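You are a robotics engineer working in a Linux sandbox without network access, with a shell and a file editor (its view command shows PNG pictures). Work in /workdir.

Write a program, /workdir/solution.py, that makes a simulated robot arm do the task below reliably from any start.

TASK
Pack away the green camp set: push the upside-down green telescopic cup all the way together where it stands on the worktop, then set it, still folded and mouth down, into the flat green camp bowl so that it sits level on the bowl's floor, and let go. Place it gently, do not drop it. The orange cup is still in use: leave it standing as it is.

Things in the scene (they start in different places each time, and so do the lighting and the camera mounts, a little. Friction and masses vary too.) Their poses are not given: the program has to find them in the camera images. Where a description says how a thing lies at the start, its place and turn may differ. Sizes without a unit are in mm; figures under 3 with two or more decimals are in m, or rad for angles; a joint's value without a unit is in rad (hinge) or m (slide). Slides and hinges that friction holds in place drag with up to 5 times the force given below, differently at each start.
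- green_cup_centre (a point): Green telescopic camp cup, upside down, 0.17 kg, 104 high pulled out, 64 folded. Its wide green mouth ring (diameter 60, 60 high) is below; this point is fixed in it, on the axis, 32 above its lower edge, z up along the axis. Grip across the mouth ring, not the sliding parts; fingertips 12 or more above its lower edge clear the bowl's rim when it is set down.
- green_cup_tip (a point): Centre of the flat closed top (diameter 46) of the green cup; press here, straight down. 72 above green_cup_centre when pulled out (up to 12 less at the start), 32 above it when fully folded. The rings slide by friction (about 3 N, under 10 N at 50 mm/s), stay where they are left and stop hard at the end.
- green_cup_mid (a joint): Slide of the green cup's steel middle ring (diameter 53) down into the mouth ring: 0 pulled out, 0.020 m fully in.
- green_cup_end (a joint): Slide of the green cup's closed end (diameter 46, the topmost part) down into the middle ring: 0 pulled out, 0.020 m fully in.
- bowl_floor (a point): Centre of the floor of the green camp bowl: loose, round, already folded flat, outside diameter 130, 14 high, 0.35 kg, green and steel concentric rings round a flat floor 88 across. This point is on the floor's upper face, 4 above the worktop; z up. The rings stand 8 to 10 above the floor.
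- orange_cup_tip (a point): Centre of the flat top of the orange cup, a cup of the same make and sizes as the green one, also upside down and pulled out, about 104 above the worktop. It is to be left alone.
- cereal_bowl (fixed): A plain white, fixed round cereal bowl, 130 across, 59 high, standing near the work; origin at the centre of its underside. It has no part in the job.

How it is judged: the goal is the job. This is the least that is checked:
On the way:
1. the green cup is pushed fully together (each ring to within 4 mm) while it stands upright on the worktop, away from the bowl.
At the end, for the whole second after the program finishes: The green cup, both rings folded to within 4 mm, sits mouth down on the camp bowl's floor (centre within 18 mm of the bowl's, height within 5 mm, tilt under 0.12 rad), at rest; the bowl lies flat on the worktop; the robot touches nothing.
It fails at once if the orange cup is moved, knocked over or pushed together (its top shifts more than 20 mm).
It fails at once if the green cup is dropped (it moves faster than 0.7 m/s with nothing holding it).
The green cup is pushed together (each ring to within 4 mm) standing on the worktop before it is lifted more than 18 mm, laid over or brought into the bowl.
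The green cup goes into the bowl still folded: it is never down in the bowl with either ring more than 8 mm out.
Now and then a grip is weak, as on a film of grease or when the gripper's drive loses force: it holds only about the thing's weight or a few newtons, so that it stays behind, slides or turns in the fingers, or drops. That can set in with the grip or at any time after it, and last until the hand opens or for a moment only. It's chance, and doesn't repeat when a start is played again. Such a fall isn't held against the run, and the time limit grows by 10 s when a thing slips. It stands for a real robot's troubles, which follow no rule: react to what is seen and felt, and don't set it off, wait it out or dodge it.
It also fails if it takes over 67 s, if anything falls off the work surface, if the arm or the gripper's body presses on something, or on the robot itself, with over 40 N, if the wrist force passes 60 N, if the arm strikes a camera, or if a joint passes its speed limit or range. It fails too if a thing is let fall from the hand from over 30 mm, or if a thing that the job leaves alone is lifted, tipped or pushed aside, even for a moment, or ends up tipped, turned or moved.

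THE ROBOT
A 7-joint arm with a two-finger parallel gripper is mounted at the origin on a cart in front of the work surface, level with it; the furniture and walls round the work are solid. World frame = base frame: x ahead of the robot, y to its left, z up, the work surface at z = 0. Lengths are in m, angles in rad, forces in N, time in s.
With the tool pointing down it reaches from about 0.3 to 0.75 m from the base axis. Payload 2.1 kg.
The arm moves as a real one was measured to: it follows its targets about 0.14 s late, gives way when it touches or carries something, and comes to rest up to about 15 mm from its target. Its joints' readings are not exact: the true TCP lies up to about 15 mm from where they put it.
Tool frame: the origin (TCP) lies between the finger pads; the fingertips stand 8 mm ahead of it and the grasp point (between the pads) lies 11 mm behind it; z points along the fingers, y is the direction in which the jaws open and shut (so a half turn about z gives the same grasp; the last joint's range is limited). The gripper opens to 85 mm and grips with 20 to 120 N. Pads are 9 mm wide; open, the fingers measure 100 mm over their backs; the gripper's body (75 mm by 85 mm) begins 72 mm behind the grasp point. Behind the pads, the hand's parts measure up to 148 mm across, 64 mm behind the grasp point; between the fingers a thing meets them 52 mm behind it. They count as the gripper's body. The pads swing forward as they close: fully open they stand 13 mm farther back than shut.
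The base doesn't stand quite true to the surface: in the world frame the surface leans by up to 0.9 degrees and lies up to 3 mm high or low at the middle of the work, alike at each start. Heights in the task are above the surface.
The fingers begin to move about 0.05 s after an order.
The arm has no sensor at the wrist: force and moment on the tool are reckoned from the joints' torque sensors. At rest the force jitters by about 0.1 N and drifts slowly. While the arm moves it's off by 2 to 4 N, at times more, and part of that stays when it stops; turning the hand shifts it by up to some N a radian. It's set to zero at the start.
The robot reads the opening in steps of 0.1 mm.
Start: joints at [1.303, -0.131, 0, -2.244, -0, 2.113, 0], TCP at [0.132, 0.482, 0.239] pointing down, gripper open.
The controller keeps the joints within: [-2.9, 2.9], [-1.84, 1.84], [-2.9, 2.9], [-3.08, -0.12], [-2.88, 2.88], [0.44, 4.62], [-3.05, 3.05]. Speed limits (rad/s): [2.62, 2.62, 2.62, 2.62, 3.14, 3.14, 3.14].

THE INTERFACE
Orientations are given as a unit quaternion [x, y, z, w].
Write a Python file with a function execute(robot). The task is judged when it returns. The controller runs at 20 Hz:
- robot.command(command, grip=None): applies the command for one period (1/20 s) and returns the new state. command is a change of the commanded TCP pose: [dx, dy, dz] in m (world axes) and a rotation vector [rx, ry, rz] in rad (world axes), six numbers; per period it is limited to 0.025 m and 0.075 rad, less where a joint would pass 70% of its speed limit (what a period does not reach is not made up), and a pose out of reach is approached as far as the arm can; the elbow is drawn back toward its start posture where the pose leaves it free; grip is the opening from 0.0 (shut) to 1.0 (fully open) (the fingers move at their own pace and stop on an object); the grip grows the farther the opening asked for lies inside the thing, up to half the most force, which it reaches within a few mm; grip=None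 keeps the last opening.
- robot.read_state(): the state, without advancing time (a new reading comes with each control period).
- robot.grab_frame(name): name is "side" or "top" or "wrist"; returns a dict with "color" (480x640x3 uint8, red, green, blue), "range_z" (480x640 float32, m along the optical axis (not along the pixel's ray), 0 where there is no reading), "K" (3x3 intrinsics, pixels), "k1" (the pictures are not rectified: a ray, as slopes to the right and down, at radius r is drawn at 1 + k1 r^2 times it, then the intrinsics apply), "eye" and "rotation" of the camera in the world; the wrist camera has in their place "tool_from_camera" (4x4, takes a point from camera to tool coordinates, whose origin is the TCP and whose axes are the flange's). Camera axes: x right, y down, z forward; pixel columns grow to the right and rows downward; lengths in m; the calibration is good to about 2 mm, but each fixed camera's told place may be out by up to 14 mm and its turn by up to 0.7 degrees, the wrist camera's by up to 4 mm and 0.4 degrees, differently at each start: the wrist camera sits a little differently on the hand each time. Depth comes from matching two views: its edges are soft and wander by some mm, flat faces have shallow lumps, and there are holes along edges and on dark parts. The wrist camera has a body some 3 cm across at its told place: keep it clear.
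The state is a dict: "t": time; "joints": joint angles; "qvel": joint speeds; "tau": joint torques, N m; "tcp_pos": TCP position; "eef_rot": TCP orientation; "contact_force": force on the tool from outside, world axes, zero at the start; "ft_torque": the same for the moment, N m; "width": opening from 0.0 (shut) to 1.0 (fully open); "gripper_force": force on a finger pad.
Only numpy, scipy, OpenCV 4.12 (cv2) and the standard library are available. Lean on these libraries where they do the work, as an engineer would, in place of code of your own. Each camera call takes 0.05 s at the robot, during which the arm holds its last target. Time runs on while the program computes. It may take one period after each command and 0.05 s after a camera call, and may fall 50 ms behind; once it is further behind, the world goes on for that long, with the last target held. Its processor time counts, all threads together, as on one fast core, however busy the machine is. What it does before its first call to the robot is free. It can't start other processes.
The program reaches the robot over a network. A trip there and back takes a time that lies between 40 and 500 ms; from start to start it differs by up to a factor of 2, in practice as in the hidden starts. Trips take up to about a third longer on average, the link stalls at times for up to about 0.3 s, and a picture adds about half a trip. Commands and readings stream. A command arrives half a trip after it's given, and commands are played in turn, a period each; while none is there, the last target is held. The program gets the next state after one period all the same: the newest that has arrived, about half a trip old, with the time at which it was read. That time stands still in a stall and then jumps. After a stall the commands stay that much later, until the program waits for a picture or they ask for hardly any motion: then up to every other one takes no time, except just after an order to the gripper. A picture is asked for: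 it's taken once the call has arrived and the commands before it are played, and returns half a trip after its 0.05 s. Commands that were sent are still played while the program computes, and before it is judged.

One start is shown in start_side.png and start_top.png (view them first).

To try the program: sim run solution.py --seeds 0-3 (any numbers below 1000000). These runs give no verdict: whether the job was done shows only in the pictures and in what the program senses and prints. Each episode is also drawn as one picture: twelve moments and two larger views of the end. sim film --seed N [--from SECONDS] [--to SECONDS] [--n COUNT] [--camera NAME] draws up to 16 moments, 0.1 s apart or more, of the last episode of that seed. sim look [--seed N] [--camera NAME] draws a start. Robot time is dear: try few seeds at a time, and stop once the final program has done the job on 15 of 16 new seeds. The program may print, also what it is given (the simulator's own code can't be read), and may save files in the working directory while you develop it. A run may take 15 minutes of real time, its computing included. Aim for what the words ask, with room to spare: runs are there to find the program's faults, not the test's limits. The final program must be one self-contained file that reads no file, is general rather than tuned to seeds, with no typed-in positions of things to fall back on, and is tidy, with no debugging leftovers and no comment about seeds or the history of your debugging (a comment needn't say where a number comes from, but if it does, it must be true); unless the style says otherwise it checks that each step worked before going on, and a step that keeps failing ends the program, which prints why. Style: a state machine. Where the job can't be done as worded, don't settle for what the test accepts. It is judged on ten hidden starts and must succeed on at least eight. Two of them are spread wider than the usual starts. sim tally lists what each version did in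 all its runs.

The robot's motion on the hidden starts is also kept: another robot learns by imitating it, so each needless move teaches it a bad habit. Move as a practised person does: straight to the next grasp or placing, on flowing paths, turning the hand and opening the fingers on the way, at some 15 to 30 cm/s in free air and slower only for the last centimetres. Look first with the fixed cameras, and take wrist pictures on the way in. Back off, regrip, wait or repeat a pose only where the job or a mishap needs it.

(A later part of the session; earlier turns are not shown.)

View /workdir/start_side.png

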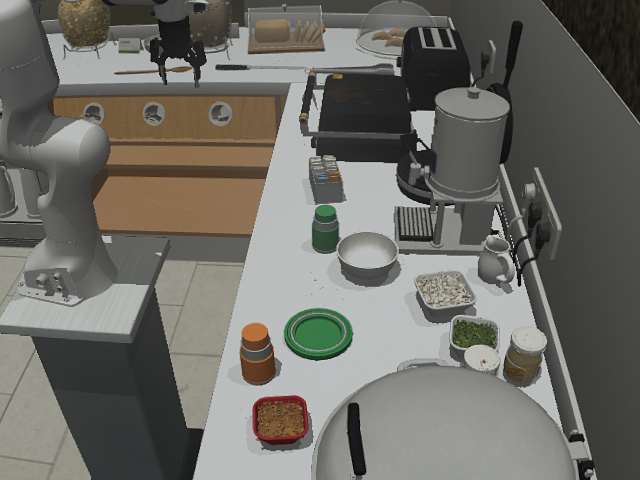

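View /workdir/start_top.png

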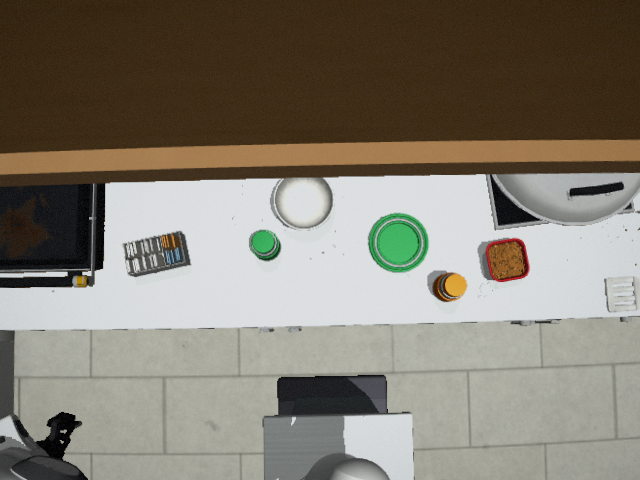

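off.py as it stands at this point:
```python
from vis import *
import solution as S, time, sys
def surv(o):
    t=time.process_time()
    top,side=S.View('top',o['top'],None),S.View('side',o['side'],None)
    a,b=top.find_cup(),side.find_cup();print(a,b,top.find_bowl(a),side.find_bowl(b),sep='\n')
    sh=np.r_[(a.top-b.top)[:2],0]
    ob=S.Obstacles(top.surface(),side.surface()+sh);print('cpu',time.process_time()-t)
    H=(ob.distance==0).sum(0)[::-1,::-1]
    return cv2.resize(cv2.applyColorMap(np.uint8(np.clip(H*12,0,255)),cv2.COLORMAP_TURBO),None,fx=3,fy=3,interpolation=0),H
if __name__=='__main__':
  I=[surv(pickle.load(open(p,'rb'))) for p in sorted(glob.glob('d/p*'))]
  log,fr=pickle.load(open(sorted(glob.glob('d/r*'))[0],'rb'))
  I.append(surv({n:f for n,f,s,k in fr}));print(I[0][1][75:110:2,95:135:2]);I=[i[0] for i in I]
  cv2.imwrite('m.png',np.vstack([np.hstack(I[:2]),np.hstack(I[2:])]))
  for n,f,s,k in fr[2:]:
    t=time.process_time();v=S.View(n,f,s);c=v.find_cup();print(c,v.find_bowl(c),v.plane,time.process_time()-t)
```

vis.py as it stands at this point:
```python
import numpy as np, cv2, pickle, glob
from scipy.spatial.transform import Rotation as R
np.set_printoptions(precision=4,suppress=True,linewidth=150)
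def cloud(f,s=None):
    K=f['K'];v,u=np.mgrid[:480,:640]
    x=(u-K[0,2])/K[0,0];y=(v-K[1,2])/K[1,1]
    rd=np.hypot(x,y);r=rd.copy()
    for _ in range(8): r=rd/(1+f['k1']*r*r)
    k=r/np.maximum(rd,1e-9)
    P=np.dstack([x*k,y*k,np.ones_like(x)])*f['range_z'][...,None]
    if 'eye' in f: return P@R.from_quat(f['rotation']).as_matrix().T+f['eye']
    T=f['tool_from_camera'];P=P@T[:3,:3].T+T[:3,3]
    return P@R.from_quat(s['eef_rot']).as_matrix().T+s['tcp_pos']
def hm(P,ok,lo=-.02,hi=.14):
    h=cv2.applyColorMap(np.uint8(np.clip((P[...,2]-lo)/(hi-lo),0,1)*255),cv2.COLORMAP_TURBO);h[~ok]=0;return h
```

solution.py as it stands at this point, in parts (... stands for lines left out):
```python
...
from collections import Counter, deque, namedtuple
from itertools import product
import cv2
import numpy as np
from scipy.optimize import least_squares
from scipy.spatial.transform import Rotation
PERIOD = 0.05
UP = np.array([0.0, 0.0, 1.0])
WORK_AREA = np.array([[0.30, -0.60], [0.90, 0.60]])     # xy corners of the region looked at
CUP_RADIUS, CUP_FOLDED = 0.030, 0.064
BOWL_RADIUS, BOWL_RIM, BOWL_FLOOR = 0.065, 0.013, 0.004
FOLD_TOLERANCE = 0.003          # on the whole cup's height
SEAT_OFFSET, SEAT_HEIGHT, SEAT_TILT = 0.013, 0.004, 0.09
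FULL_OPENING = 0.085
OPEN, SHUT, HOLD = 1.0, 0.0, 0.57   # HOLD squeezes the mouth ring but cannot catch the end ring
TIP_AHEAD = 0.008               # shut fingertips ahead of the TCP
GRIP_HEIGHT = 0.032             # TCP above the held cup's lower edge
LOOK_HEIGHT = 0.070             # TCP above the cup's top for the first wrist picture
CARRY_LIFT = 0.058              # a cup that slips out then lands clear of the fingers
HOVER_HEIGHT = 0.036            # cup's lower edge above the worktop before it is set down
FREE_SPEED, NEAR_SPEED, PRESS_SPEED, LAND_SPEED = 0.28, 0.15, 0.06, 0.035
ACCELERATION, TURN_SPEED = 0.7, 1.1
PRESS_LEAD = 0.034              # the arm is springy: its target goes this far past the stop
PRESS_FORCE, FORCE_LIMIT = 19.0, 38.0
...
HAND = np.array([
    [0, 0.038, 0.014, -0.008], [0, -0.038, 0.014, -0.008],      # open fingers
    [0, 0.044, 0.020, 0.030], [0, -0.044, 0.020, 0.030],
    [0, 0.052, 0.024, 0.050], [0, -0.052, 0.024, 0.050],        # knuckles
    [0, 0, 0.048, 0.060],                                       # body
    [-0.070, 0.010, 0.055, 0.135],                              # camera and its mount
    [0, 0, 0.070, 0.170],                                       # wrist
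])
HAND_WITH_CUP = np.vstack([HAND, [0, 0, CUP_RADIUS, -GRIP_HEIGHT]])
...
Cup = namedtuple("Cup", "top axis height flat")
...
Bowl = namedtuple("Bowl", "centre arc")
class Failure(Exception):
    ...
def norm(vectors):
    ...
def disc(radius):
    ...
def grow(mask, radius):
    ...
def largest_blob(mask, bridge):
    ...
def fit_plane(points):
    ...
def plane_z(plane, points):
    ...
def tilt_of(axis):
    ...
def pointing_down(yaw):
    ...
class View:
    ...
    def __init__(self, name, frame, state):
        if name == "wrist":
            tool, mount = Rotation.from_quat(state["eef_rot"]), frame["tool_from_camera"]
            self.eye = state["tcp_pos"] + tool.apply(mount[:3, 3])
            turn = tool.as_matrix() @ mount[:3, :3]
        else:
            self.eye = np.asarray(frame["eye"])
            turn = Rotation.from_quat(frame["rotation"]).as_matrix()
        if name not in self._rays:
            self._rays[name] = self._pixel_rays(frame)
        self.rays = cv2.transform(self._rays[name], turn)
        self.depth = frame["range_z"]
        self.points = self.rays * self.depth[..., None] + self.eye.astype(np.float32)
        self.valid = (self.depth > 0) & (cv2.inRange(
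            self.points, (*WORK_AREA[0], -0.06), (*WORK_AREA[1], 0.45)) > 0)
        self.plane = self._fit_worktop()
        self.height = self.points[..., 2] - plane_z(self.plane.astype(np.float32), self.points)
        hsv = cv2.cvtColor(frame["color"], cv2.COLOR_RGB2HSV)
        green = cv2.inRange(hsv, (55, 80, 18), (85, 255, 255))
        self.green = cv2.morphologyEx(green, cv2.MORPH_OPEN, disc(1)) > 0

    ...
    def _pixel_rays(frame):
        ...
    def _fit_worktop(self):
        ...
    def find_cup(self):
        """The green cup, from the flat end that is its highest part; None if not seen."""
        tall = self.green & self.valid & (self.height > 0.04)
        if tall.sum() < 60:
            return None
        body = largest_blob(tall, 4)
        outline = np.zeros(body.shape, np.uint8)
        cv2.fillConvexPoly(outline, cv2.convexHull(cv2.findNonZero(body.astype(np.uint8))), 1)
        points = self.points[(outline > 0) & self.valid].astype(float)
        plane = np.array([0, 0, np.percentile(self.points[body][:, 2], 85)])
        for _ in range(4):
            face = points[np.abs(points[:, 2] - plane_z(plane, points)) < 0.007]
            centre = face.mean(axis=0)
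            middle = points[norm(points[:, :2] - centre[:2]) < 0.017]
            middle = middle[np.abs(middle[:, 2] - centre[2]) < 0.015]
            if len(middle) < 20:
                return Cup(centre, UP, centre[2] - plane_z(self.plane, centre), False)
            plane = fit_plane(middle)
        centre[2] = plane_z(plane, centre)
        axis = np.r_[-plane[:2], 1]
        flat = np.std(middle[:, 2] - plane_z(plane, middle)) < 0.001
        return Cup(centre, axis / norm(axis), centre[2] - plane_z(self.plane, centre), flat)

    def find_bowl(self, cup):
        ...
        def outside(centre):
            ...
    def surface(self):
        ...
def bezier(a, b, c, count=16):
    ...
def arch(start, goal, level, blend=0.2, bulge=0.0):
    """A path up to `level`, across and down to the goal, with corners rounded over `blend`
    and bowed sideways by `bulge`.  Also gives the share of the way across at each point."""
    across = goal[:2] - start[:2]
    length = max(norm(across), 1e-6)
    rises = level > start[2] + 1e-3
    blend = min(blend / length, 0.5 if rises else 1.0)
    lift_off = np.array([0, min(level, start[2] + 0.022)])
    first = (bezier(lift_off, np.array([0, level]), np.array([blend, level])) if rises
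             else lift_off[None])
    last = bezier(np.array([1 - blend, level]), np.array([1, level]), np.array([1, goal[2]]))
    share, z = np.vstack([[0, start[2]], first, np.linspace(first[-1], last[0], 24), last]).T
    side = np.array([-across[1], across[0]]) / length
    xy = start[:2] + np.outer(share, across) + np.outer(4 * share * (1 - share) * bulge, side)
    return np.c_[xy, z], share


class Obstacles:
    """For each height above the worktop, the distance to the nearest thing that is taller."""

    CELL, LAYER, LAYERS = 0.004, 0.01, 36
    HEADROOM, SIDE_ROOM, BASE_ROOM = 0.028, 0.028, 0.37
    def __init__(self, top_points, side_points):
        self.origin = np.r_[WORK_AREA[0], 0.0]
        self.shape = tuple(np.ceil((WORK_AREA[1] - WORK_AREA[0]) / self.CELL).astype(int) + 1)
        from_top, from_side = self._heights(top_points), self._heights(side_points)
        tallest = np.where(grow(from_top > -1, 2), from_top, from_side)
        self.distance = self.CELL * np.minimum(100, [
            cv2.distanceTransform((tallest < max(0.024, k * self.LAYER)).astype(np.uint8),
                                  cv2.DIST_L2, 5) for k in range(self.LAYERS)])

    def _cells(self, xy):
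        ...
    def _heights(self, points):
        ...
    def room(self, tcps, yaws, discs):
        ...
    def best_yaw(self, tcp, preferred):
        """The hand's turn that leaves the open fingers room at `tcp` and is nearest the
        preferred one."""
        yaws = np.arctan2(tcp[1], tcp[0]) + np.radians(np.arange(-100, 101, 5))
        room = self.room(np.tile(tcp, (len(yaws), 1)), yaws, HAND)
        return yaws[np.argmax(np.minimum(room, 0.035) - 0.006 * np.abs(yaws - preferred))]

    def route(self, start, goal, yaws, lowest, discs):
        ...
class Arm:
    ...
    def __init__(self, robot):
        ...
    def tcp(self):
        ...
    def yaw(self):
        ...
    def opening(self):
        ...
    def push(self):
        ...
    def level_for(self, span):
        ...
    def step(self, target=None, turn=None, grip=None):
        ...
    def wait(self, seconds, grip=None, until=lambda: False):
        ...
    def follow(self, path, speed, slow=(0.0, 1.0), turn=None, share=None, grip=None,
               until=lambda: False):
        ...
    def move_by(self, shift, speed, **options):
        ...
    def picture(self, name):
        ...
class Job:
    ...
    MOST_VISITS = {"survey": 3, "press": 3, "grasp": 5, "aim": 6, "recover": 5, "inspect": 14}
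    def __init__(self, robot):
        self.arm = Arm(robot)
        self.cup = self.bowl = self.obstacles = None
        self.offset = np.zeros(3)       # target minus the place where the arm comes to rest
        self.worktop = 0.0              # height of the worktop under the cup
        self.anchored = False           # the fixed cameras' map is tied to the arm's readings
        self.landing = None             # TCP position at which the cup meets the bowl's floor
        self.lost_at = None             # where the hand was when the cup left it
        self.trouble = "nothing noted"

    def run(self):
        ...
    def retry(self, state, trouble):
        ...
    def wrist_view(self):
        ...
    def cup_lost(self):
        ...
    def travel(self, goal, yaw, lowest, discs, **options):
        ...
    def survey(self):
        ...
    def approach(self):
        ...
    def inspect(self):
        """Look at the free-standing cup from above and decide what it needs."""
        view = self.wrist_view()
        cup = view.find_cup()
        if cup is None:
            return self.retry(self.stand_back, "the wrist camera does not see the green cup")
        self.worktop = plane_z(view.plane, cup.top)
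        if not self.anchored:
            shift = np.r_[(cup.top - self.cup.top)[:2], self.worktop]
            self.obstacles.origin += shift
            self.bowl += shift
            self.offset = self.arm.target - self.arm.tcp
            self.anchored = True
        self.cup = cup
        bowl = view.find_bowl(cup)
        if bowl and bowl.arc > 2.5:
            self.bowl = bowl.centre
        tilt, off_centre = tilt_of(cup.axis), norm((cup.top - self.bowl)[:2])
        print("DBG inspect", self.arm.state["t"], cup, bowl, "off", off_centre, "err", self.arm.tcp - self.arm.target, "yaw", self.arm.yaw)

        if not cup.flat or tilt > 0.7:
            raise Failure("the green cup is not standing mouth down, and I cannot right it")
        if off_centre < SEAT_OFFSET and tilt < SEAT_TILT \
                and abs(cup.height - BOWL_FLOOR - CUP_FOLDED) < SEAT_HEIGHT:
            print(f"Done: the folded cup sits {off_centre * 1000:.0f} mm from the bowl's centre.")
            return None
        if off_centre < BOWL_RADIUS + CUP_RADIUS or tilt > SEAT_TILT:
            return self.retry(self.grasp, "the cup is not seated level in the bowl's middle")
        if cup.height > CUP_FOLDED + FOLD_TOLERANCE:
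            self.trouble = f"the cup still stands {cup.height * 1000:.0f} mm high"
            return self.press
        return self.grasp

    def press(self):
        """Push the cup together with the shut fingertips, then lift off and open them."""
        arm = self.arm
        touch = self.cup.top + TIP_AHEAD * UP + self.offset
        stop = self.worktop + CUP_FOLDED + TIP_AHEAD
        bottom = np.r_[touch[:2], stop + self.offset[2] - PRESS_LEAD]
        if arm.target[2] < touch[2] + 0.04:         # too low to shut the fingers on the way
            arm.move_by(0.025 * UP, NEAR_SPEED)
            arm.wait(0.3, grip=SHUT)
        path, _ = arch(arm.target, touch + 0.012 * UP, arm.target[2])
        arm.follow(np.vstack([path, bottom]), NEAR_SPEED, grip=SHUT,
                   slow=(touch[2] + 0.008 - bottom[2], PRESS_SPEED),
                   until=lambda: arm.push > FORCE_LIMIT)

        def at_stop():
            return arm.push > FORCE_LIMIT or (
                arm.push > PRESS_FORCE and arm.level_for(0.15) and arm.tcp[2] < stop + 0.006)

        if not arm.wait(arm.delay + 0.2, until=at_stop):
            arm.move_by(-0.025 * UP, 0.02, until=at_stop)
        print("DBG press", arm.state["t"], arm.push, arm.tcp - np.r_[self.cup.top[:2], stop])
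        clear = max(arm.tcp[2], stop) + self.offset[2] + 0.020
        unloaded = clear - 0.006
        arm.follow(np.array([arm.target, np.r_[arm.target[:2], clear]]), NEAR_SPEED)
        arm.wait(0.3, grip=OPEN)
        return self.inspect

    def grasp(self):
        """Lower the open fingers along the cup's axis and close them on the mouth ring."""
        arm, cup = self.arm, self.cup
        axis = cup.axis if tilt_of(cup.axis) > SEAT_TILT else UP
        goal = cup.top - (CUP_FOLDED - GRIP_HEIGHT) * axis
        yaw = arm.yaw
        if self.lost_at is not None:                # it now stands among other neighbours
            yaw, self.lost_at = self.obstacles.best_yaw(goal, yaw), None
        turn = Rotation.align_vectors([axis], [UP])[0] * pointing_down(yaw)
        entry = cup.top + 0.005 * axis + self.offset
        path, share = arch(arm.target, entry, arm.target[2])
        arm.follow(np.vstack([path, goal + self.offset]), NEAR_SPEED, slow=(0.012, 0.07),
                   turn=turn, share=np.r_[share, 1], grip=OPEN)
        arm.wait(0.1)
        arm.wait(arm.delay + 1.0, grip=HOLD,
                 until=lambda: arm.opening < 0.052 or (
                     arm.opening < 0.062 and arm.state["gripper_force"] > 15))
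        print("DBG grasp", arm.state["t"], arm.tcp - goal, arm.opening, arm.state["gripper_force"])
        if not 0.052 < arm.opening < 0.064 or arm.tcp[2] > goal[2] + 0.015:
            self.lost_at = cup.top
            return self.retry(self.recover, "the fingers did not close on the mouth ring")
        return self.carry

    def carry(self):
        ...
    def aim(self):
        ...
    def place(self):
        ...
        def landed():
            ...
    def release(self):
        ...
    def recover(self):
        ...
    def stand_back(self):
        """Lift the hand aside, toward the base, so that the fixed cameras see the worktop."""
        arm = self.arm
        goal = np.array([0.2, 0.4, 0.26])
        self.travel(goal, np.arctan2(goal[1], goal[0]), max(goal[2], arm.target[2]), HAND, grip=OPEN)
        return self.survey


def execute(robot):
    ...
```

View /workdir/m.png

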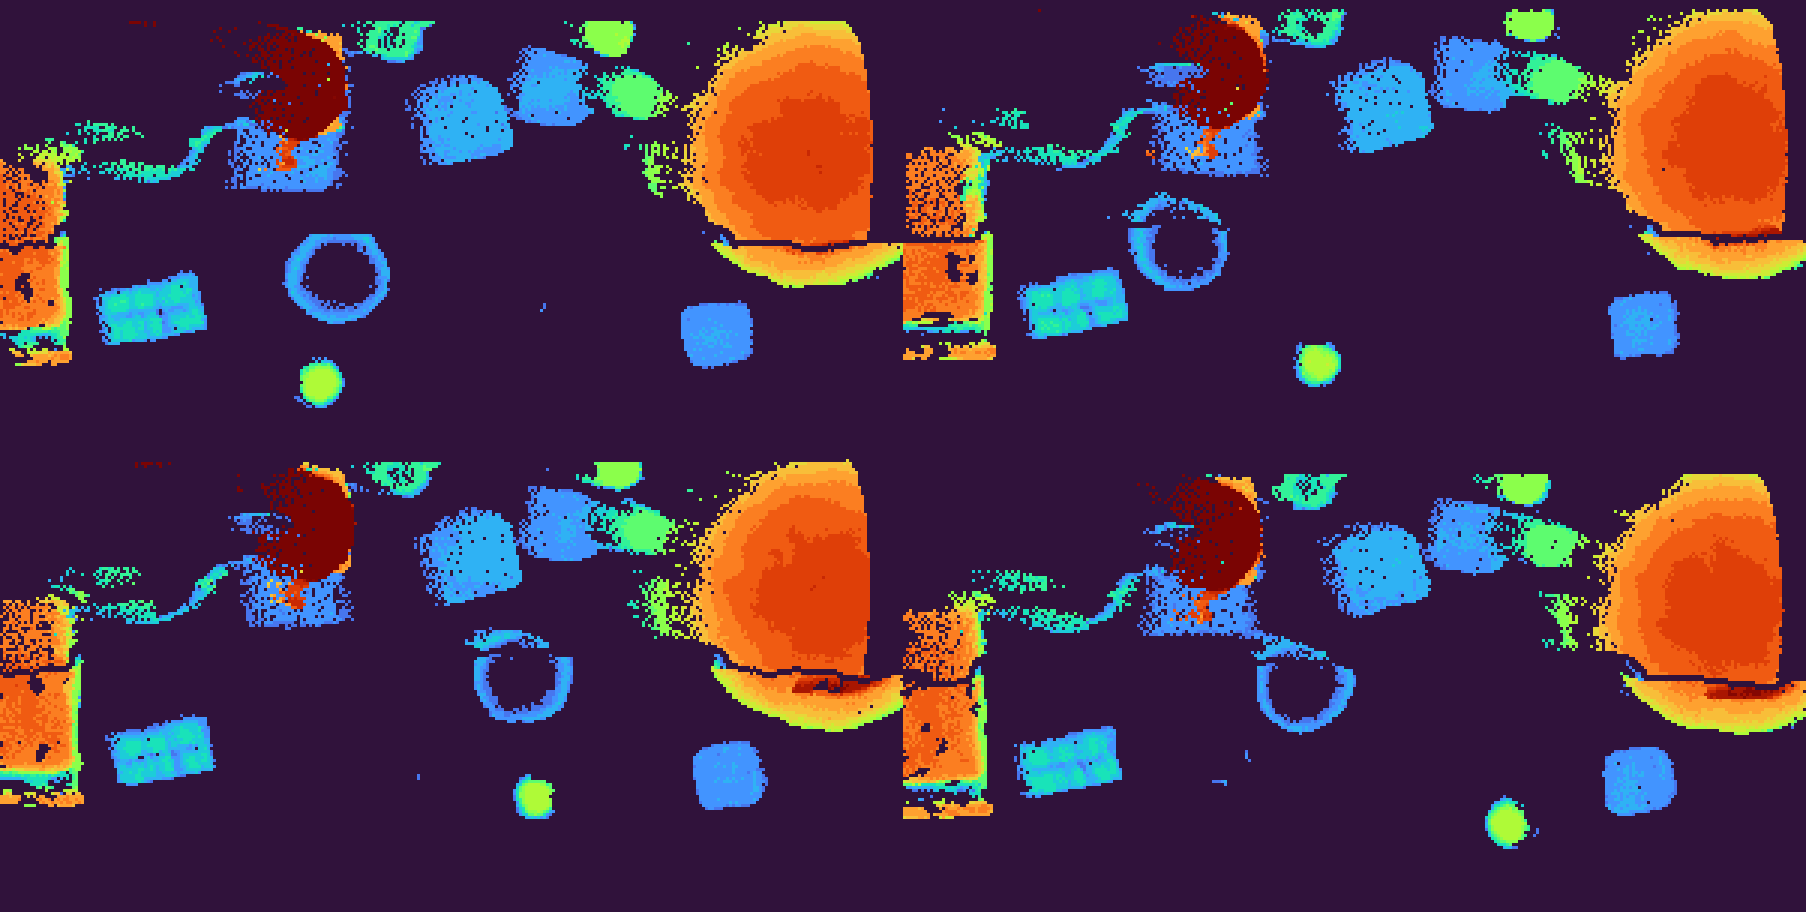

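```bash
cd /workdir; python3 - <<'E'
s=open('solution.py').read()
def rep(a,b):
    global s
    assert s.count(a)==1,a
    s=s.replace(a,b)
rep("HEADROOM, SIDE_ROOM, BASE_ROOM = 0.028, 0.028, 0.37","HEADROOM = 0.038                # covers the arm's sag and thin rims that read too low\n    SIDE_ROOM, BASE_ROOM = 0.028, 0.37")
rep("""        self.distance = self.CELL""","""        _, patch = cv2.connectedComponents(grow(tallest >= 0.024, 2).astype(np.uint8))
        tallest[np.bincount(patch.ravel())[patch] < 60] = 0         # specks of depth noise
        self.distance = self.CELL""")
rep("yaws, HAND)\n        return yaws","yaws, HAND[norm(HAND[:, :2]) > 0])\n        return yaws")
rep("""        if name not in self._rays:""","""        self.close_up = name == "wrist"
        if name not in self._rays:""")
rep("""            if len(middle) < 20:
""","""            if len(middle) < 20 or not self.close_up:
""")
rep("""        flat = np.std""","""        print("DBG std", np.std(middle[:, 2] - plane_z(plane, middle)))
        flat = np.std""")
rep("""        if not cup.flat or tilt > 0.7:""","""        if not self.handled and cup.height > CUP_FOLDED + FOLD_TOLERANCE:
            self.trouble = f"the cup still stands {cup.height * 1000:.0f} mm high"
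            return self.press
        if not cup.flat or tilt > 0.7:""")
rep("""        if cup.height > CUP_FOLDED + FOLD_TOLERANCE:
            self.trouble = f"the cup still stands {cup.height * 1000:.0f} mm high"
            return self.press
        return self.grasp""","""        return self.grasp""")
rep("""        self.landing = None ""","""        self.handled = False            # the cup has been in the fingers
        self.home = self.arm.target, self.arm.yaw
        self.landing = None """)
rep("""        return self.carry
""","""        self.handled = True
        return self.carry
""")
rep("        unloaded = clear - 0.006\n","")
rep('''Lift the hand aside, toward the base, so that the fixed cameras see the worktop."""
        arm = self.arm
        goal = np.array([0.2, 0.4, 0.26])
        self.travel(goal, np.arctan2(goal[1], goal[0]), max(goal[2], arm.target[2]), HAND, grip=OPEN)''','''Return to the start pose, where the arm hides nothing from the fixed cameras."""
        goal, yaw = self.home
        self.travel(goal, yaw, max(goal[2], self.arm.target[2]) + 0.005, HAND, grip=OPEN)''')
open('solution.py','w').write(s)
E
OMP_NUM_THREADS=1 python3 off.py | head -20
cat > go.sh <<'E'
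(cat solution.py; echo "np.set_printoptions(precision=4,suppress=True,linewidth=200,legacy='1.25')"; cat rec.txt) > dev.py; sim run dev.py --seeds $1
E
sh go.sh 1; sh go.sh 6
```

```text
Cup(top=array([ 0.5131, -0.0973,  0.0943]), axis=array([0., 0., 1.]), height=np.float64(0.1015849089432675), flat=False)
Cup(top=array([ 0.5341, -0.1231,  0.0896]), axis=array([0., 0., 1.]), height=np.float64(0.09801394811308906), flat=False)
None
Bowl(centre=array([ 0.6771, -0.2431, -0.0084]), arc=3.0)
cpu 0.078540748
Cup(top=array([ 0.4162, -0.0734,  0.1005]), axis=array([0., 0., 1.]), height=np.float64(0.09704932966307075), flat=False)
Cup(top=array([ 0.4242, -0.0664,  0.0791]), axis=array([0., 0., 1.]), height=np.float64(0.09376339507773873), flat=False)
Bowl(centre=array([ 0.6375, -0.2061,  0.0045]), arc=2.4000000000000004)
Bowl(centre=array([ 0.6435, -0.1947, -0.012 ]), arc=4.0)
cpu 0.072961571
Cup(top=array([0.4699, 0.0748, 0.1083]), axis=array([0., 0., 1.]), height=np.float64(0.09679138632469701), flat=False)
Cup(top=array([0.4743, 0.0764, 0.0971]), axis=array([0., 0., 1.]), height=np.float64(0.09862129984191569), flat=False)
Bowl(centre=array([0.6169, 0.1437, 0.014 ]), arc=4.0)
Bowl(centre=array([0.6151, 0.1541, 0.0021]), arc=4.2)
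cpu 0.07437259900000004
Cup(top=array([0.4996, 0.17  , 0.0984]), axis=array([0., 0., 1.]), height=np.float64(0.09656512163399743), flat=False)
Cup(top=array([0.5177, 0.1799, 0.0965]), axis=array([0., 0., 1.]), height=np.float64(0.09327354981652121), flat=False)
Bowl(centre=array([ 0.5372, -0.1094,  0.0026]), arc=5.6000000000000005)
Bowl(centre=array([ 0.5466, -0.0919,  0.0019]), arc=3.6)
cpu 0.09213501599999996
seed 1: ran (15.07 s, 0.12 s of it while the program computed)
  peaks (forces smoothed over 0.04 s; joint_speed as a share of its limit): {'wrist_N': 25.09, 'joint_speed': 0.31}
  printed:
    DBG std 0.0006392760667510029
    DBG inspect 4.1667 Cup(top=array([ 0.5316, -0.1178,  0.106 ]), axis=array([-0.0186, -0.013 ,  0.9997]), height=0.10096472594097974, flat=True) Bowl(centre=array([ 0.6826, -0.2407,  0.0072]), arc=2.0) off 0.1867010543824879 err [-0.0051  0.0011 -0.0047] yaw 0.07434415955943524
    DBG press 6.4167 20.871581804578994 [ 0.0029 -0.0005 -0.0005]
    DBG std 0.0006294318023275446
    DBG inspect 7.8583 Cup(top=array([ 0.5351, -0.1197,  0.0684]), axis=array([-0.0259, -0.0013,  0.9997]), height=0.06389041546131866, flat=True) Bowl(centre=array([ 0.6798, -0.2418,  0.0067]), arc=2.8000000000000003) off 0.1892461012175366 err [ 0.0029  0.0029 -0.0075] yaw 0.07434415955943524
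    DBG grasp 9.1583 [0.0031 0.0019 0.0021] 0.057459601873536305 63.42778567901405
    DBG std 0.0005790686094868295
    DBG aim 11.2083 [-0.0043  0.0029  0.0297] [-0.0093  0.0422  0.9991] Bowl(centre=array([ 0.6791, -0.2417,  0.0063]), arc=3.0) [-0.0006  0.0001 -0.0004] err [-0.0057  0.0007 -0.0092] yaw -1.0398789562407962
    DBG place 12.25 [-0.0013  0.005   0.0018] -0.40334844137776754
    DBG std 0.0006561313870601633
    DBG inspect 13.7083 Cup(top=array([ 0.6777, -0.2356,  0.0748]), axis=array([-0.0175, -0.0054,  0.9998]), height=0.06793328839488151, flat=True) Bowl(centre=array([ 0.6764, -0.241 ,  0.0068]), arc=6.0) off 0.005480503676937526 err [ 0.0024  0.0027 -0.0018] yaw -1.0398789562407962
    Done: the folded cup sits 5 mm from the bowl's centre.
    /workdir/d/r1799224638932530933.pkl
seed 1 drawn, picture: /workdir/pics/film_5_1.png
1 run
seed 6: ran (16.03 s, 0.08 s of it while the program computed)
  peaks (forces smoothed over 0.04 s; joint_speed as a share of its limit): {'wrist_N': 23.85, 'joint_speed': 0.2}
  printed:
    DBG std 0.0006376557111320709
    DBG inspect 3.8417 Cup(top=array([0.5072, 0.1787, 0.1067]), axis=array([-0.0231, -0.0159,  0.9996]), height=0.09625641215157447, flat=True) Bowl(centre=array([ 0.5418, -0.1057,  0.0057]), arc=4.0) off 0.28658854825314267 err [-0.0041 -0.0028 -0.0045] yaw -0.10839021479894312
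    DBG press 6.0167 20.46400670475124 [ 0.002   0.0005 -0.0043]
    DBG std 0.0006158332387814686
    DBG inspect 7.6583 Cup(top=array([0.5078, 0.1787, 0.0728]), axis=array([-0.0131, -0.0175,  0.9998]), height=0.06379670777450294, flat=True) Bowl(centre=array([ 0.5393, -0.1083,  0.0053]), arc=2.2) off 0.28645541471503455 err [ 0.0018  0.0031 -0.0069] yaw -0.10839021479894312
    DBG grasp 9.0667 [0.0019 0.0027 0.0015] 0.05837529274004684 38.01526643335819
    DBG std 0.0005758517489486692
    DBG aim 11.5917 [-0.0017  0.0021  0.0296] [-0.015   0.0026  0.9999] Bowl(centre=array([ 0.5458, -0.1064,  0.0075]), arc=3.2) [ 0.004  -0.0006  0.0018] err [-0.0063  0.001  -0.0066] yaw -0.1054729605816247
    DBG place 12.9583 [-0.0014  0.0006  0.0001] 0.4679883339770267
    DBG std 0.0006415743413134674
    DBG inspect 14.575 Cup(top=array([ 0.5449, -0.1047,  0.0756]), axis=array([-0.0172, -0.0052,  0.9998]), height=0.06779519726382371, flat=True) Bowl(centre=array([ 0.543 , -0.1073,  0.0077]), arc=6.4) off 0.0032096981113089473 err [ 0.0037  0.0034 -0.0021] yaw -0.1054729605816247
    Done: the folded cup sits 3 mm from the bowl's centre.
    /workdir/d/r1799224660868836800.pkl
seed 6 drawn, picture: /workdir/pics/film_6_6.png
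1 run
```

```bash
cd /workdir; cat > tr.py <<'E'
from vis import *
import sys
log,fr=pickle.load(open(sys.argv[1],'rb'));t0,t1,k=map(float,sys.argv[2:5])
p=np.array([0.1329, 0.4822, 0.2393]);ks={k:s for n,f,s,k in fr}
for i,(c,g,s) in enumerate(log):
    p=p+c[:3]
    if not t0<s['t']<t1: continue
    if i in ks: print('PIC',ks[i]['t'],ks[i]['tcp_pos']*1000)
    if i%k==0: print(i,'%.2f'%s['t'],(p*1000).round(0),(s['tcp_pos']*1000).round(1),s['contact_force'].round(1),g,'%.1f %.1f'%(s['width']*85,s['gripper_force']))
I=[f['color'][...,::-1] for n,f,s,k in fr]
I+=[I[0]*0]*(-len(I)%3)
cv2.imwrite('m.png',np.vstack([np.hstack(I[i:i+3]) for i in range(0,len(I),3)]))
E
python3 tr.py d/r1799224660868836800.pkl 3 20 2;  python3 tr.py d/r1799224638932530933.pkl 9 20 2; sim film --seed 1 --from 3 --to 15 --n 16
```

View /workdir/pics/film_5_1.png

```text
46 3.09 [500. 170. 167.] [455.  195.3 222. ] [ 1.7 -5.3  1.3] 1.0 85.0 0.0
48 3.17 [500. 170. 167.] [469.1 183.2 213. ] [ 3.  -4.6  1.6] None 85.0 0.0
50 3.30 [500. 170. 167.] [484.5 170.9 195.6] [ 1.6 -8.6  1.2] None 85.0 0.0
PIC 3.8417 [495.4353 167.1432 162.0957]
52 3.98 [501. 171. 166.] [496.4 166.9 162.8] [ 1.3 -4.8 -2.6] 0.0 85.0 0.0
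54 4.06 [505. 175. 164.] [496.4 166.8 162.8] [ 1.5 -4.9 -1.3] 0.0 85.0 0.0
56 4.17 [510. 180. 153.] [496.5 166.7 162.8] [ 1.5 -5.3 -1.7] 0.0 83.6 0.0
58 4.27 [511. 181. 139.] [496.6 167.2 163. ] [ 1.1 -5.4 -0.6] 0.0 69.1 0.0
60 4.37 [511. 182. 128.] [497.2 169.2 163.6] [ 2.2 -6.9 -1.2] 0.0 54.3 0.0
62 4.47 [511. 182. 122.] [499.3 172.9 161.9] [ 0.1 -8.6  0. ] 0.0 39.3 0.0
64 4.57 [511. 182. 116.] [501.8 176.3 154.8] [ 2.4 -7.   4.1] 0.0 24.4 0.0
66 4.67 [511. 182. 110.] [504.  178.4 141.9] [ 1.9 -5.7  2.1] 0.0 8.2 0.0
68 4.76 [511. 182. 104.] [505.1 178.9 131.3] [-0.8 -7.1  2.7] 0.0 0.1 0.0
70 4.88 [511. 182.  98.] [506.1 178.7 119.4] [ 0.7 -5.1  0.7] 0.0 0.0 0.0
72 4.98 [511. 182.  92.] [507.  178.5 112.1] [-0.1 -7.2  1.1] 0.0 0.0 0.0
74 5.07 [511. 182.  86.] [507.6 178.8 108.8] [ 0.  -6.4  4.7] 0.0 -0.0 1.8
76 5.17 [511. 182.  80.] [507.9 179.  106.7] [ 1.1 -7.5  4.4] 0.0 -0.0 1.8
78 5.26 [511. 182.  74.] [508.5 179.2 104.4] [-0.6 -6.9  6.5] 0.0 -0.0 1.8
80 5.38 [511. 182.  68.] [509.3 179.6  99.6] [-1.9 -5.7  7. ] 0.0 -0.0 2.0
82 5.48 [511. 182.  62.] [509.4 179.7  94. ] [-0.6 -7.8  9.4] 0.0 -0.0 3.7
84 5.57 [511. 182.  56.] [509.5 179.7  90.5] [ -0.4 -10.3   9.5] 0.0 -0.0 3.7
86 5.67 [511. 182.  53.] [509.3 179.6  85.6] [ 0.2 -5.9 10.1] 0.0 -0.0 3.7
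88 5.78 [511. 182.  53.] [508.9 179.3  79.8] [-3.7 -7.8  8.5] None -0.0 3.8
90 5.88 [511. 182.  53.] [509.4 179.5  78.5] [-1.6 -8.  15.7] None -0.0 7.2
92 5.98 [511. 182.  53.] [509.2 179.3  78.2] [-4.7 -8.5 20.5] None -0.0 10.3
94 6.03 [511. 182.  53.] [509.2 179.3  78.2] [-5.3 -8.  21.4] None -0.0 10.9
96 6.17 [511. 182.  57.] [509.2 179.3  78.2] [-4.8 -8.5 22.5] None 0.0 11.1
98 6.27 [511. 182.  67.] [509.2 179.3  78.2] [-4.8 -8.3 22.8] None 0.0 11.1
100 6.36 [511. 182.  82.] [509.2 179.3  78.2] [-4.7 -7.9 22.1] None 0.0 10.9
102 6.45 [511. 182.  96.] [509.2 179.3  78.3] [-5.  -8.8 19.9] None -0.0 9.9
104 6.58 [511. 182. 104.] [509.4 179.4  78.5] [ 1.  -5.7  7.6] None -0.0 4.3
106 6.68 [511. 182. 107.] [509.7 179.6  78.7] [ 0.6 -7.2  3. ] None -0.0 2.1
108 6.78 [511. 182. 107.] [510.6 180.4  79.8] [ 1.4 -4.7 -0.7] 1.0 0.0 0.0
110 6.85 [511. 182. 107.] [511.2 181.5  82.2] [ 1.4 -5.9 -1.7] 1.0 0.0 0.0
112 6.97 [511. 182. 107.] [512.5 183.5  90.3] [ 1.8 -6.1 -0.9] 1.0 0.0 0.0
114 7.08 [511. 182. 107.] [513.2 184.3  96.8] [ 0.6 -6.2 -0.8] None 3.5 0.0
116 7.12 [511. 182. 107.] [513.3 184.4  98.1] [ 1.2 -6.8 -0.6] None 8.4 0.0
PIC 7.6583 [513.0597 184.6229 100.03  ]
118 7.76 [512. 182. 105.] [513.  184.6 100. ] [ 2.8 -6.7  0.4] 1.0 85.0 0.0
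120 7.85 [512. 182.  98.] [513.  184.7 100. ] [ 2.7 -6.3  0.5] 1.0 85.0 0.0
122 7.94 [512. 182.  86.] [513.  184.7 100. ] [ 2.7 -6.4  0.8] 1.0 85.0 0.0
124 8.06 [512. 182.  71.] [513.  184.7 100. ] [ 2.3 -6.4  0.4] 1.0 85.0 0.0
126 8.16 [512. 182.  59.] [513.  184.7 100. ] [ 1.8 -6.6  0.8] 1.0 85.0 0.0
128 8.27 [512. 182.  51.] [512.1 184.4  97.8] [ 2.4 -4.8  0.4] 1.0 85.0 0.0
130 8.34 [512. 182.  46.] [511.7 184.   92.6] [ 0.9 -4.5  3.1] 1.0 85.0 0.0
132 8.46 [512. 182.  45.] [511.1 183.2  78.3] [-0.6 -6.3  0.7] 1.0 85.0 0.0
134 8.54 [512. 182.  45.] [510.5 182.6  66.3] [ 2.5 -5.5  1.4] None 85.0 0.0
136 8.66 [512. 182.  45.] [509.9 182.1  52.1] [ 1.2 -5.4  0.9] 0.57 85.0 0.0
138 8.77 [512. 182.  45.] [509.3 181.8  44.3] [ 1.8 -5.5  0.8] 0.57 85.0 0.0
140 8.85 [512. 182.  45.] [509.  181.7  42.1] [ 0.7 -6.7  2. ] 0.57 85.0 0.0
142 8.96 [512. 182.  45.] [509.1 181.8  42. ] [ 1.2 -6.1  1.5] 0.57 74.2 0.0
144 9.03 [512. 182.  45.] [509.4 181.6  42.1] [ 1.5 -5.7  1.7] 0.57 64.2 0.2
146 9.16 [512. 182.  46.] [510.6 182.1  44.8] [ 1.4 -6.7 -2.4] None 57.3 66.1
148 9.26 [512. 182.  50.] [510.  182.3  44. ] [ 2.3 -8.6 -2. ] None 57.3 66.1
150 9.36 [512. 182.  60.] [509.7 182.5  43.5] [ 2.6 -9.2 -2.2] None 57.3 66.1
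152 9.47 [511. 180.  74.] [509.6 182.6  43.4] [ 3.1 -9.9 -2.3] None 57.3 66.1
154 9.57 [503. 168.  85.] [509.6 182.6  43.4] [ 3.6 -9.6 -1.6] None 57.3 66.1
156 9.66 [492. 149.  93.] [509.7 182.7  43.5] [ 3.6 -9.  -2.4] None 57.3 66.1
158 9.77 [481. 124.  98.] [510.5 183.   46.9] [ 2.3 -6.9 -3.6] None 57.3 66.1
160 9.80 [473.  98. 101.] [510.6 182.9  49.2] [ 1.3 -4.5 -3.7] None 57.3 66.1
162 9.97 [468.  71. 102.] [509.9 175.2  68. ] [ 3.5 -1.4 -3.3] None 57.3 66.1
164 10.07 [466.  45. 103.] [505.4 159.4  79. ] [ 2.9 -1.   0.4] None 57.3 66.1
166 10.14 [469.  20. 103.] [499.5 141.4  85. ] [ 2.4 -3.4  0.2] None 57.3 66.1
168 10.26 [475.  -5. 103.] [488.2 106.9  90.7] [ 1.1 -3.4 -3.6] None 57.3 66.1
170 10.35 [486. -31. 102.] [480.1  79.   93.2] [ 0.6 -5.  -0.1] None 57.3 66.2
172 10.47 [499. -55. 100.] [473.9  46.2  95.1] [ 2.1 -3.8 -2.4] None 57.3 66.2
174 10.48 [515. -76.  96.] [473.5  41.8  95.3] [ 2.2 -4.6  0.2] None 57.3 66.2
176 10.66 [529. -92.  92.] [474.6  -1.9  96.4] [-0.6 -4.1 -0.7] None 57.3 66.2
178 10.77 [ 538. -102.   86.] [478.6 -27.6  98.4] [ 0.  -5.4 -3.9] None 57.3 66.2
180 10.86 [ 541. -105.   80.] [485.4 -46.6 100.2] [-2.1 -4.1 -0.1] None 57.3 66.2
182 10.91 [ 542. -106.   78.] [490.9 -56.5 100.8] [-0.4 -6.3 -0.6] None 57.3 66.2
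184 11.07 [ 542. -106.   78.] [512.1 -84.6  98. ] [ 1.8 -5.8 -0.2] None 57.3 66.2
186 11.16 [ 542. -106.   78.] [523.2 -97.3  92.4] [ 2.2 -6.3  1. ] None 57.3 66.2
PIC 11.5917 [ 535.5059 -104.7075   71.6331]
188 11.72 [ 543. -106.   78.] [ 536.5 -104.5   72.2] [ 1.6 -6.5  0.1] None 57.3 66.2
190 11.81 [ 549. -108.   76.] [ 536.6 -104.8   72.4] [ 1.2 -6.8 -0.3] None 57.3 66.2
192 11.93 [ 553. -109.   67.] [ 536.7 -105.1   72.4] [ 0.9 -6.5 -1.1] None 57.3 66.2
194 12.02 [ 553. -109.   61.] [ 537.1 -105.1   72.7] [ 0.1 -5.  -1. ] None 57.3 66.2
196 12.10 [ 553. -109.   57.] [ 538.8 -105.3   73.5] [-1.1 -7.3 -2. ] None 57.3 66.2
198 12.22 [ 553. -109.   53.] [ 542.4 -106.5   71.9] [ 0.5 -6.6  1.1] None 57.3 66.2
200 12.22 [ 553. -109.   50.] [ 542.4 -106.5   71.9] [ 0.5 -6.6  1.1] None 57.3 66.2
202 12.43 [ 553. -109.   47.] [ 543.9 -107.8   59. ] [ 3.4 -5.4 -0.3] None 57.3 66.2
204 12.53 [ 553. -109.   46.] [ 543.8 -107.9   53.2] [ 4.6 -7.6  0.6] None 57.3 66.2
206 12.56 [ 553. -109.   45.] [ 543.8 -107.9   51.9] [ 3.2 -6.3  0.4] None 57.3 66.2
208 12.72 [ 553. -109.   45.] [ 544.4 -107.7   47.9] [ 2.  -6.  -1.6] None 57.3 66.2
210 12.82 [ 553. -109.   45.] [ 544.7 -107.5   46. ] [-2.6 -6.3 10.6] None 57.3 67.9
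212 12.92 [ 553. -109.   45.] [ 545.1 -107.7   46. ] [ 0.7 -4.3  1.2] None 57.3 66.4
214 13.01 [ 553. -109.   45.] [ 545.2 -107.8   46. ] [ 0.3 -4.4  1.5] 1.0 57.3 66.4
216 13.12 [ 553. -109.   45.] [ 545.3 -107.7   46. ] [ 0.5 -5.6  0.2] 1.0 57.3 66.5
218 13.22 [ 553. -109.   47.] [ 545.4 -107.7   45.9] [ 1.7 -5.5  0.5] None 57.3 66.5
220 13.32 [ 553. -109.   54.] [ 545.6 -107.6   45.9] [ 1.7 -6.5  0.1] None 57.3 66.5
222 13.43 [ 553. -109.   68.] [ 545.8 -107.1   45.7] [ 1.8 -6.  -0.6] None 69.5 0.0
224 13.52 [ 553. -109.   87.] [ 546.2 -106.5   45.7] [ 1.7 -7.  -0.4] None 83.1 0.0
226 13.62 [ 553. -109.  107.] [ 547.  -106.    46.1] [ 0.7 -8.5 -0.4] None 85.0 0.0
228 13.71 [ 553. -109.  123.] [ 548.8 -106.2   47.3] [ 1.  -7.1 -0.8] None 85.0 0.0
230 13.80 [ 553. -109.  133.] [ 551.4 -106.6   50.7] [-0.6 -6.6 -0.3] None 85.0 0.0
232 13.92 [ 553. -109.  137.] [ 554.2 -106.5   62.7] [ 0.6 -6.6 -4.6] None 85.0 0.0
234 13.98 [ 553. -109.  137.] [ 555.7 -106.5   74.1] [ 2.2 -4.9 -1.5] None 85.0 0.0
236 14.12 [ 553. -109.  137.] [ 557.8 -106.3  103.6] [ 1.6 -6.6 -0.2] None 85.0 0.0
158 9.10 [ 540. -121.   41.] [ 538.  -117.7   37.9] [-5.8 -0.1  0.2] 0.57 65.5 0.0
160 9.20 [ 540. -121.   42.] [ 538.9 -118.    39.9] [-5.5  1.4  0.6] None 57.3 66.2
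162 9.31 [ 540. -121.   45.] [ 538.7 -117.8   39.5] [-6.7  3.  -1.8] None 57.3 66.2
164 9.39 [ 540. -121.   56.] [ 538.6 -117.5   39.1] [-7.   1.8 -1.7] None 57.3 66.2
166 9.50 [ 541. -122.   72.] [ 538.6 -117.2   39. ] [-5.9  0.7 -1.5] None 57.3 66.2
168 9.60 [ 551. -130.   86.] [ 538.6 -117.2   39.1] [-6.1  1.5 -1.5] None 57.3 66.2
170 9.71 [ 565. -142.   93.] [ 539.7 -117.6   42.2] [-6.3  2.7 -3.5] None 57.3 66.2
172 9.81 [ 579. -154.   97.] [ 542.2 -118.6   52.1] [-7.7  2.  -3.7] None 57.3 66.2
174 9.88 [ 592. -166.   98.] [ 546.6 -121.2   62.2] [-9.6  3.3 -4.4] None 57.3 66.3
176 10.00 [ 606. -178.   99.] [ 559.6 -132.3   81.8] [-6.1  3.5 -2.2] None 57.3 66.4
178 10.09 [ 620. -190.   99.] [ 569.2 -143.7   93.7] [-8.7  3.2 -2.9] None 57.3 66.4
180 10.20 [ 634. -202.   98.] [ 580.8 -158.5  102.1] [-8.5  3.6 -3.4] None 57.3 66.4
182 10.29 [ 648. -214.   97.] [ 591.3 -170.8  104.2] [-8.3  4.7 -2.1] None 57.3 66.4
184 10.41 [ 661. -226.   94.] [ 606.  -185.   102.5] [-9.2  3.9 -1.1] None 57.3 66.4
186 10.51 [ 673. -236.   90.] [ 619.4 -196.7   99.6] [-9.6  5.1 -2.5] None 57.3 66.4
188 10.61 [ 679. -241.   83.] [ 633.1 -208.3   96.7] [-7.5  3.7 -3. ] None 57.3 66.4
190 10.70 [ 680. -242.   80.] [ 645.5 -218.9   93.9] [-9.2  7.  -2.2] None 57.3 66.4
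192 10.77 [ 680. -242.   79.] [ 654.  -226.1   91.2] [-10.8   7.   -0.5] None 57.3 66.4
194 10.91 [ 680. -242.   79.] [ 667.2 -237.6   82. ] [-10.7   6.8  -2.3] None 57.3 66.4
PIC 11.2083 [ 674.0529 -241.0875   70.2601]
196 11.31 [ 681. -242.   79.] [ 674.9 -240.7   71.3] [-9.2  4.6 -2.3] None 57.3 66.4
198 11.40 [ 687. -242.   76.] [ 675.5 -240.7   72.2] [-8.5  6.  -1.4] None 57.3 66.4
200 11.50 [ 688. -243.   67.] [ 676.  -240.4   72.7] [-8.2  5.2 -1.6] None 57.3 66.4
202 11.61 [ 688. -243.   61.] [ 677.3 -239.3   73.3] [-9.7  6.4 -2.5] None 57.3 66.4
204 11.71 [ 688. -243.   57.] [ 679.9 -238.4   71.4] [-9.6  5.  -1.7] None 57.3 66.4
206 11.81 [ 688. -243.   54.] [ 680.6 -237.3   65.1] [-9.5  4.8 -0.4] None 57.3 66.4
208 11.91 [ 688. -243.   50.] [ 680.3 -236.6   57.7] [-7.9  7.  -1.7] None 57.3 66.4
210 12.01 [ 688. -243.   48.] [ 680.4 -236.4   51.8] [-8.1  5.8 -1.3] None 57.3 66.4
212 12.10 [ 688. -243.   47.] [ 680.7 -236.4   48. ] [-8.7  5.7 -0.4] None 57.3 66.4
214 12.19 [ 688. -243.   47.] [ 681.1 -236.8   46.2] [-8.4  7.3 -0.1] None 57.3 66.6
216 12.31 [ 688. -243.   47.] [ 681.6 -237.    46.1] [-10.    7.3   2.6] 1.0 57.3 66.7
218 12.40 [ 688. -243.   47.] [ 681.6 -237.    46.1] [-10.4   6.7   2.6] 1.0 57.3 66.7
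220 12.51 [ 688. -243.   48.] [ 681.7 -237.1   46. ] [-10.    7.1   2.8] None 59.9 1.3
222 12.60 [ 688. -243.   55.] [ 682.  -237.    45.7] [-10.1   7.5   3.3] None 73.3 0.0
224 12.71 [ 688. -243.   69.] [ 682.3 -236.9   45.9] [-10.3   7.7   2.8] None 84.9 0.0
226 12.79 [ 688. -243.   88.] [ 683.1 -237.1   46.6] [-11.4   7.    0.3] None 85.0 0.0
228 12.91 [ 688. -243.  108.] [ 686.1 -238.4   50. ] [-8.6  6.  -2.5] None 85.0 0.0
230 13.00 [ 688. -243.  125.] [ 688.6 -239.4   56.8] [-9.3  4.3 -1.5] None 85.0 0.0
232 13.11 [ 688. -243.  135.] [ 690.6 -240.1   72.5] [-8.4  5.4 -2.8] None 85.0 0.0
234 13.21 [ 688. -243.  138.] [ 691.9 -240.3   92.9] [-8.2  6.7  0.5] None 85.0 0.0
236 13.31 [ 688. -243.  139.] [ 692.3 -240.3  113.7] [-9.3  6.8 -1.1] None 85.0 0.0
238 13.40 [ 688. -243.  139.] [ 692.1 -240.2  128.2] [-8.5  4.5  0.4] None 85.0 0.0
picture: /workdir/pics/part_0_1.png
```

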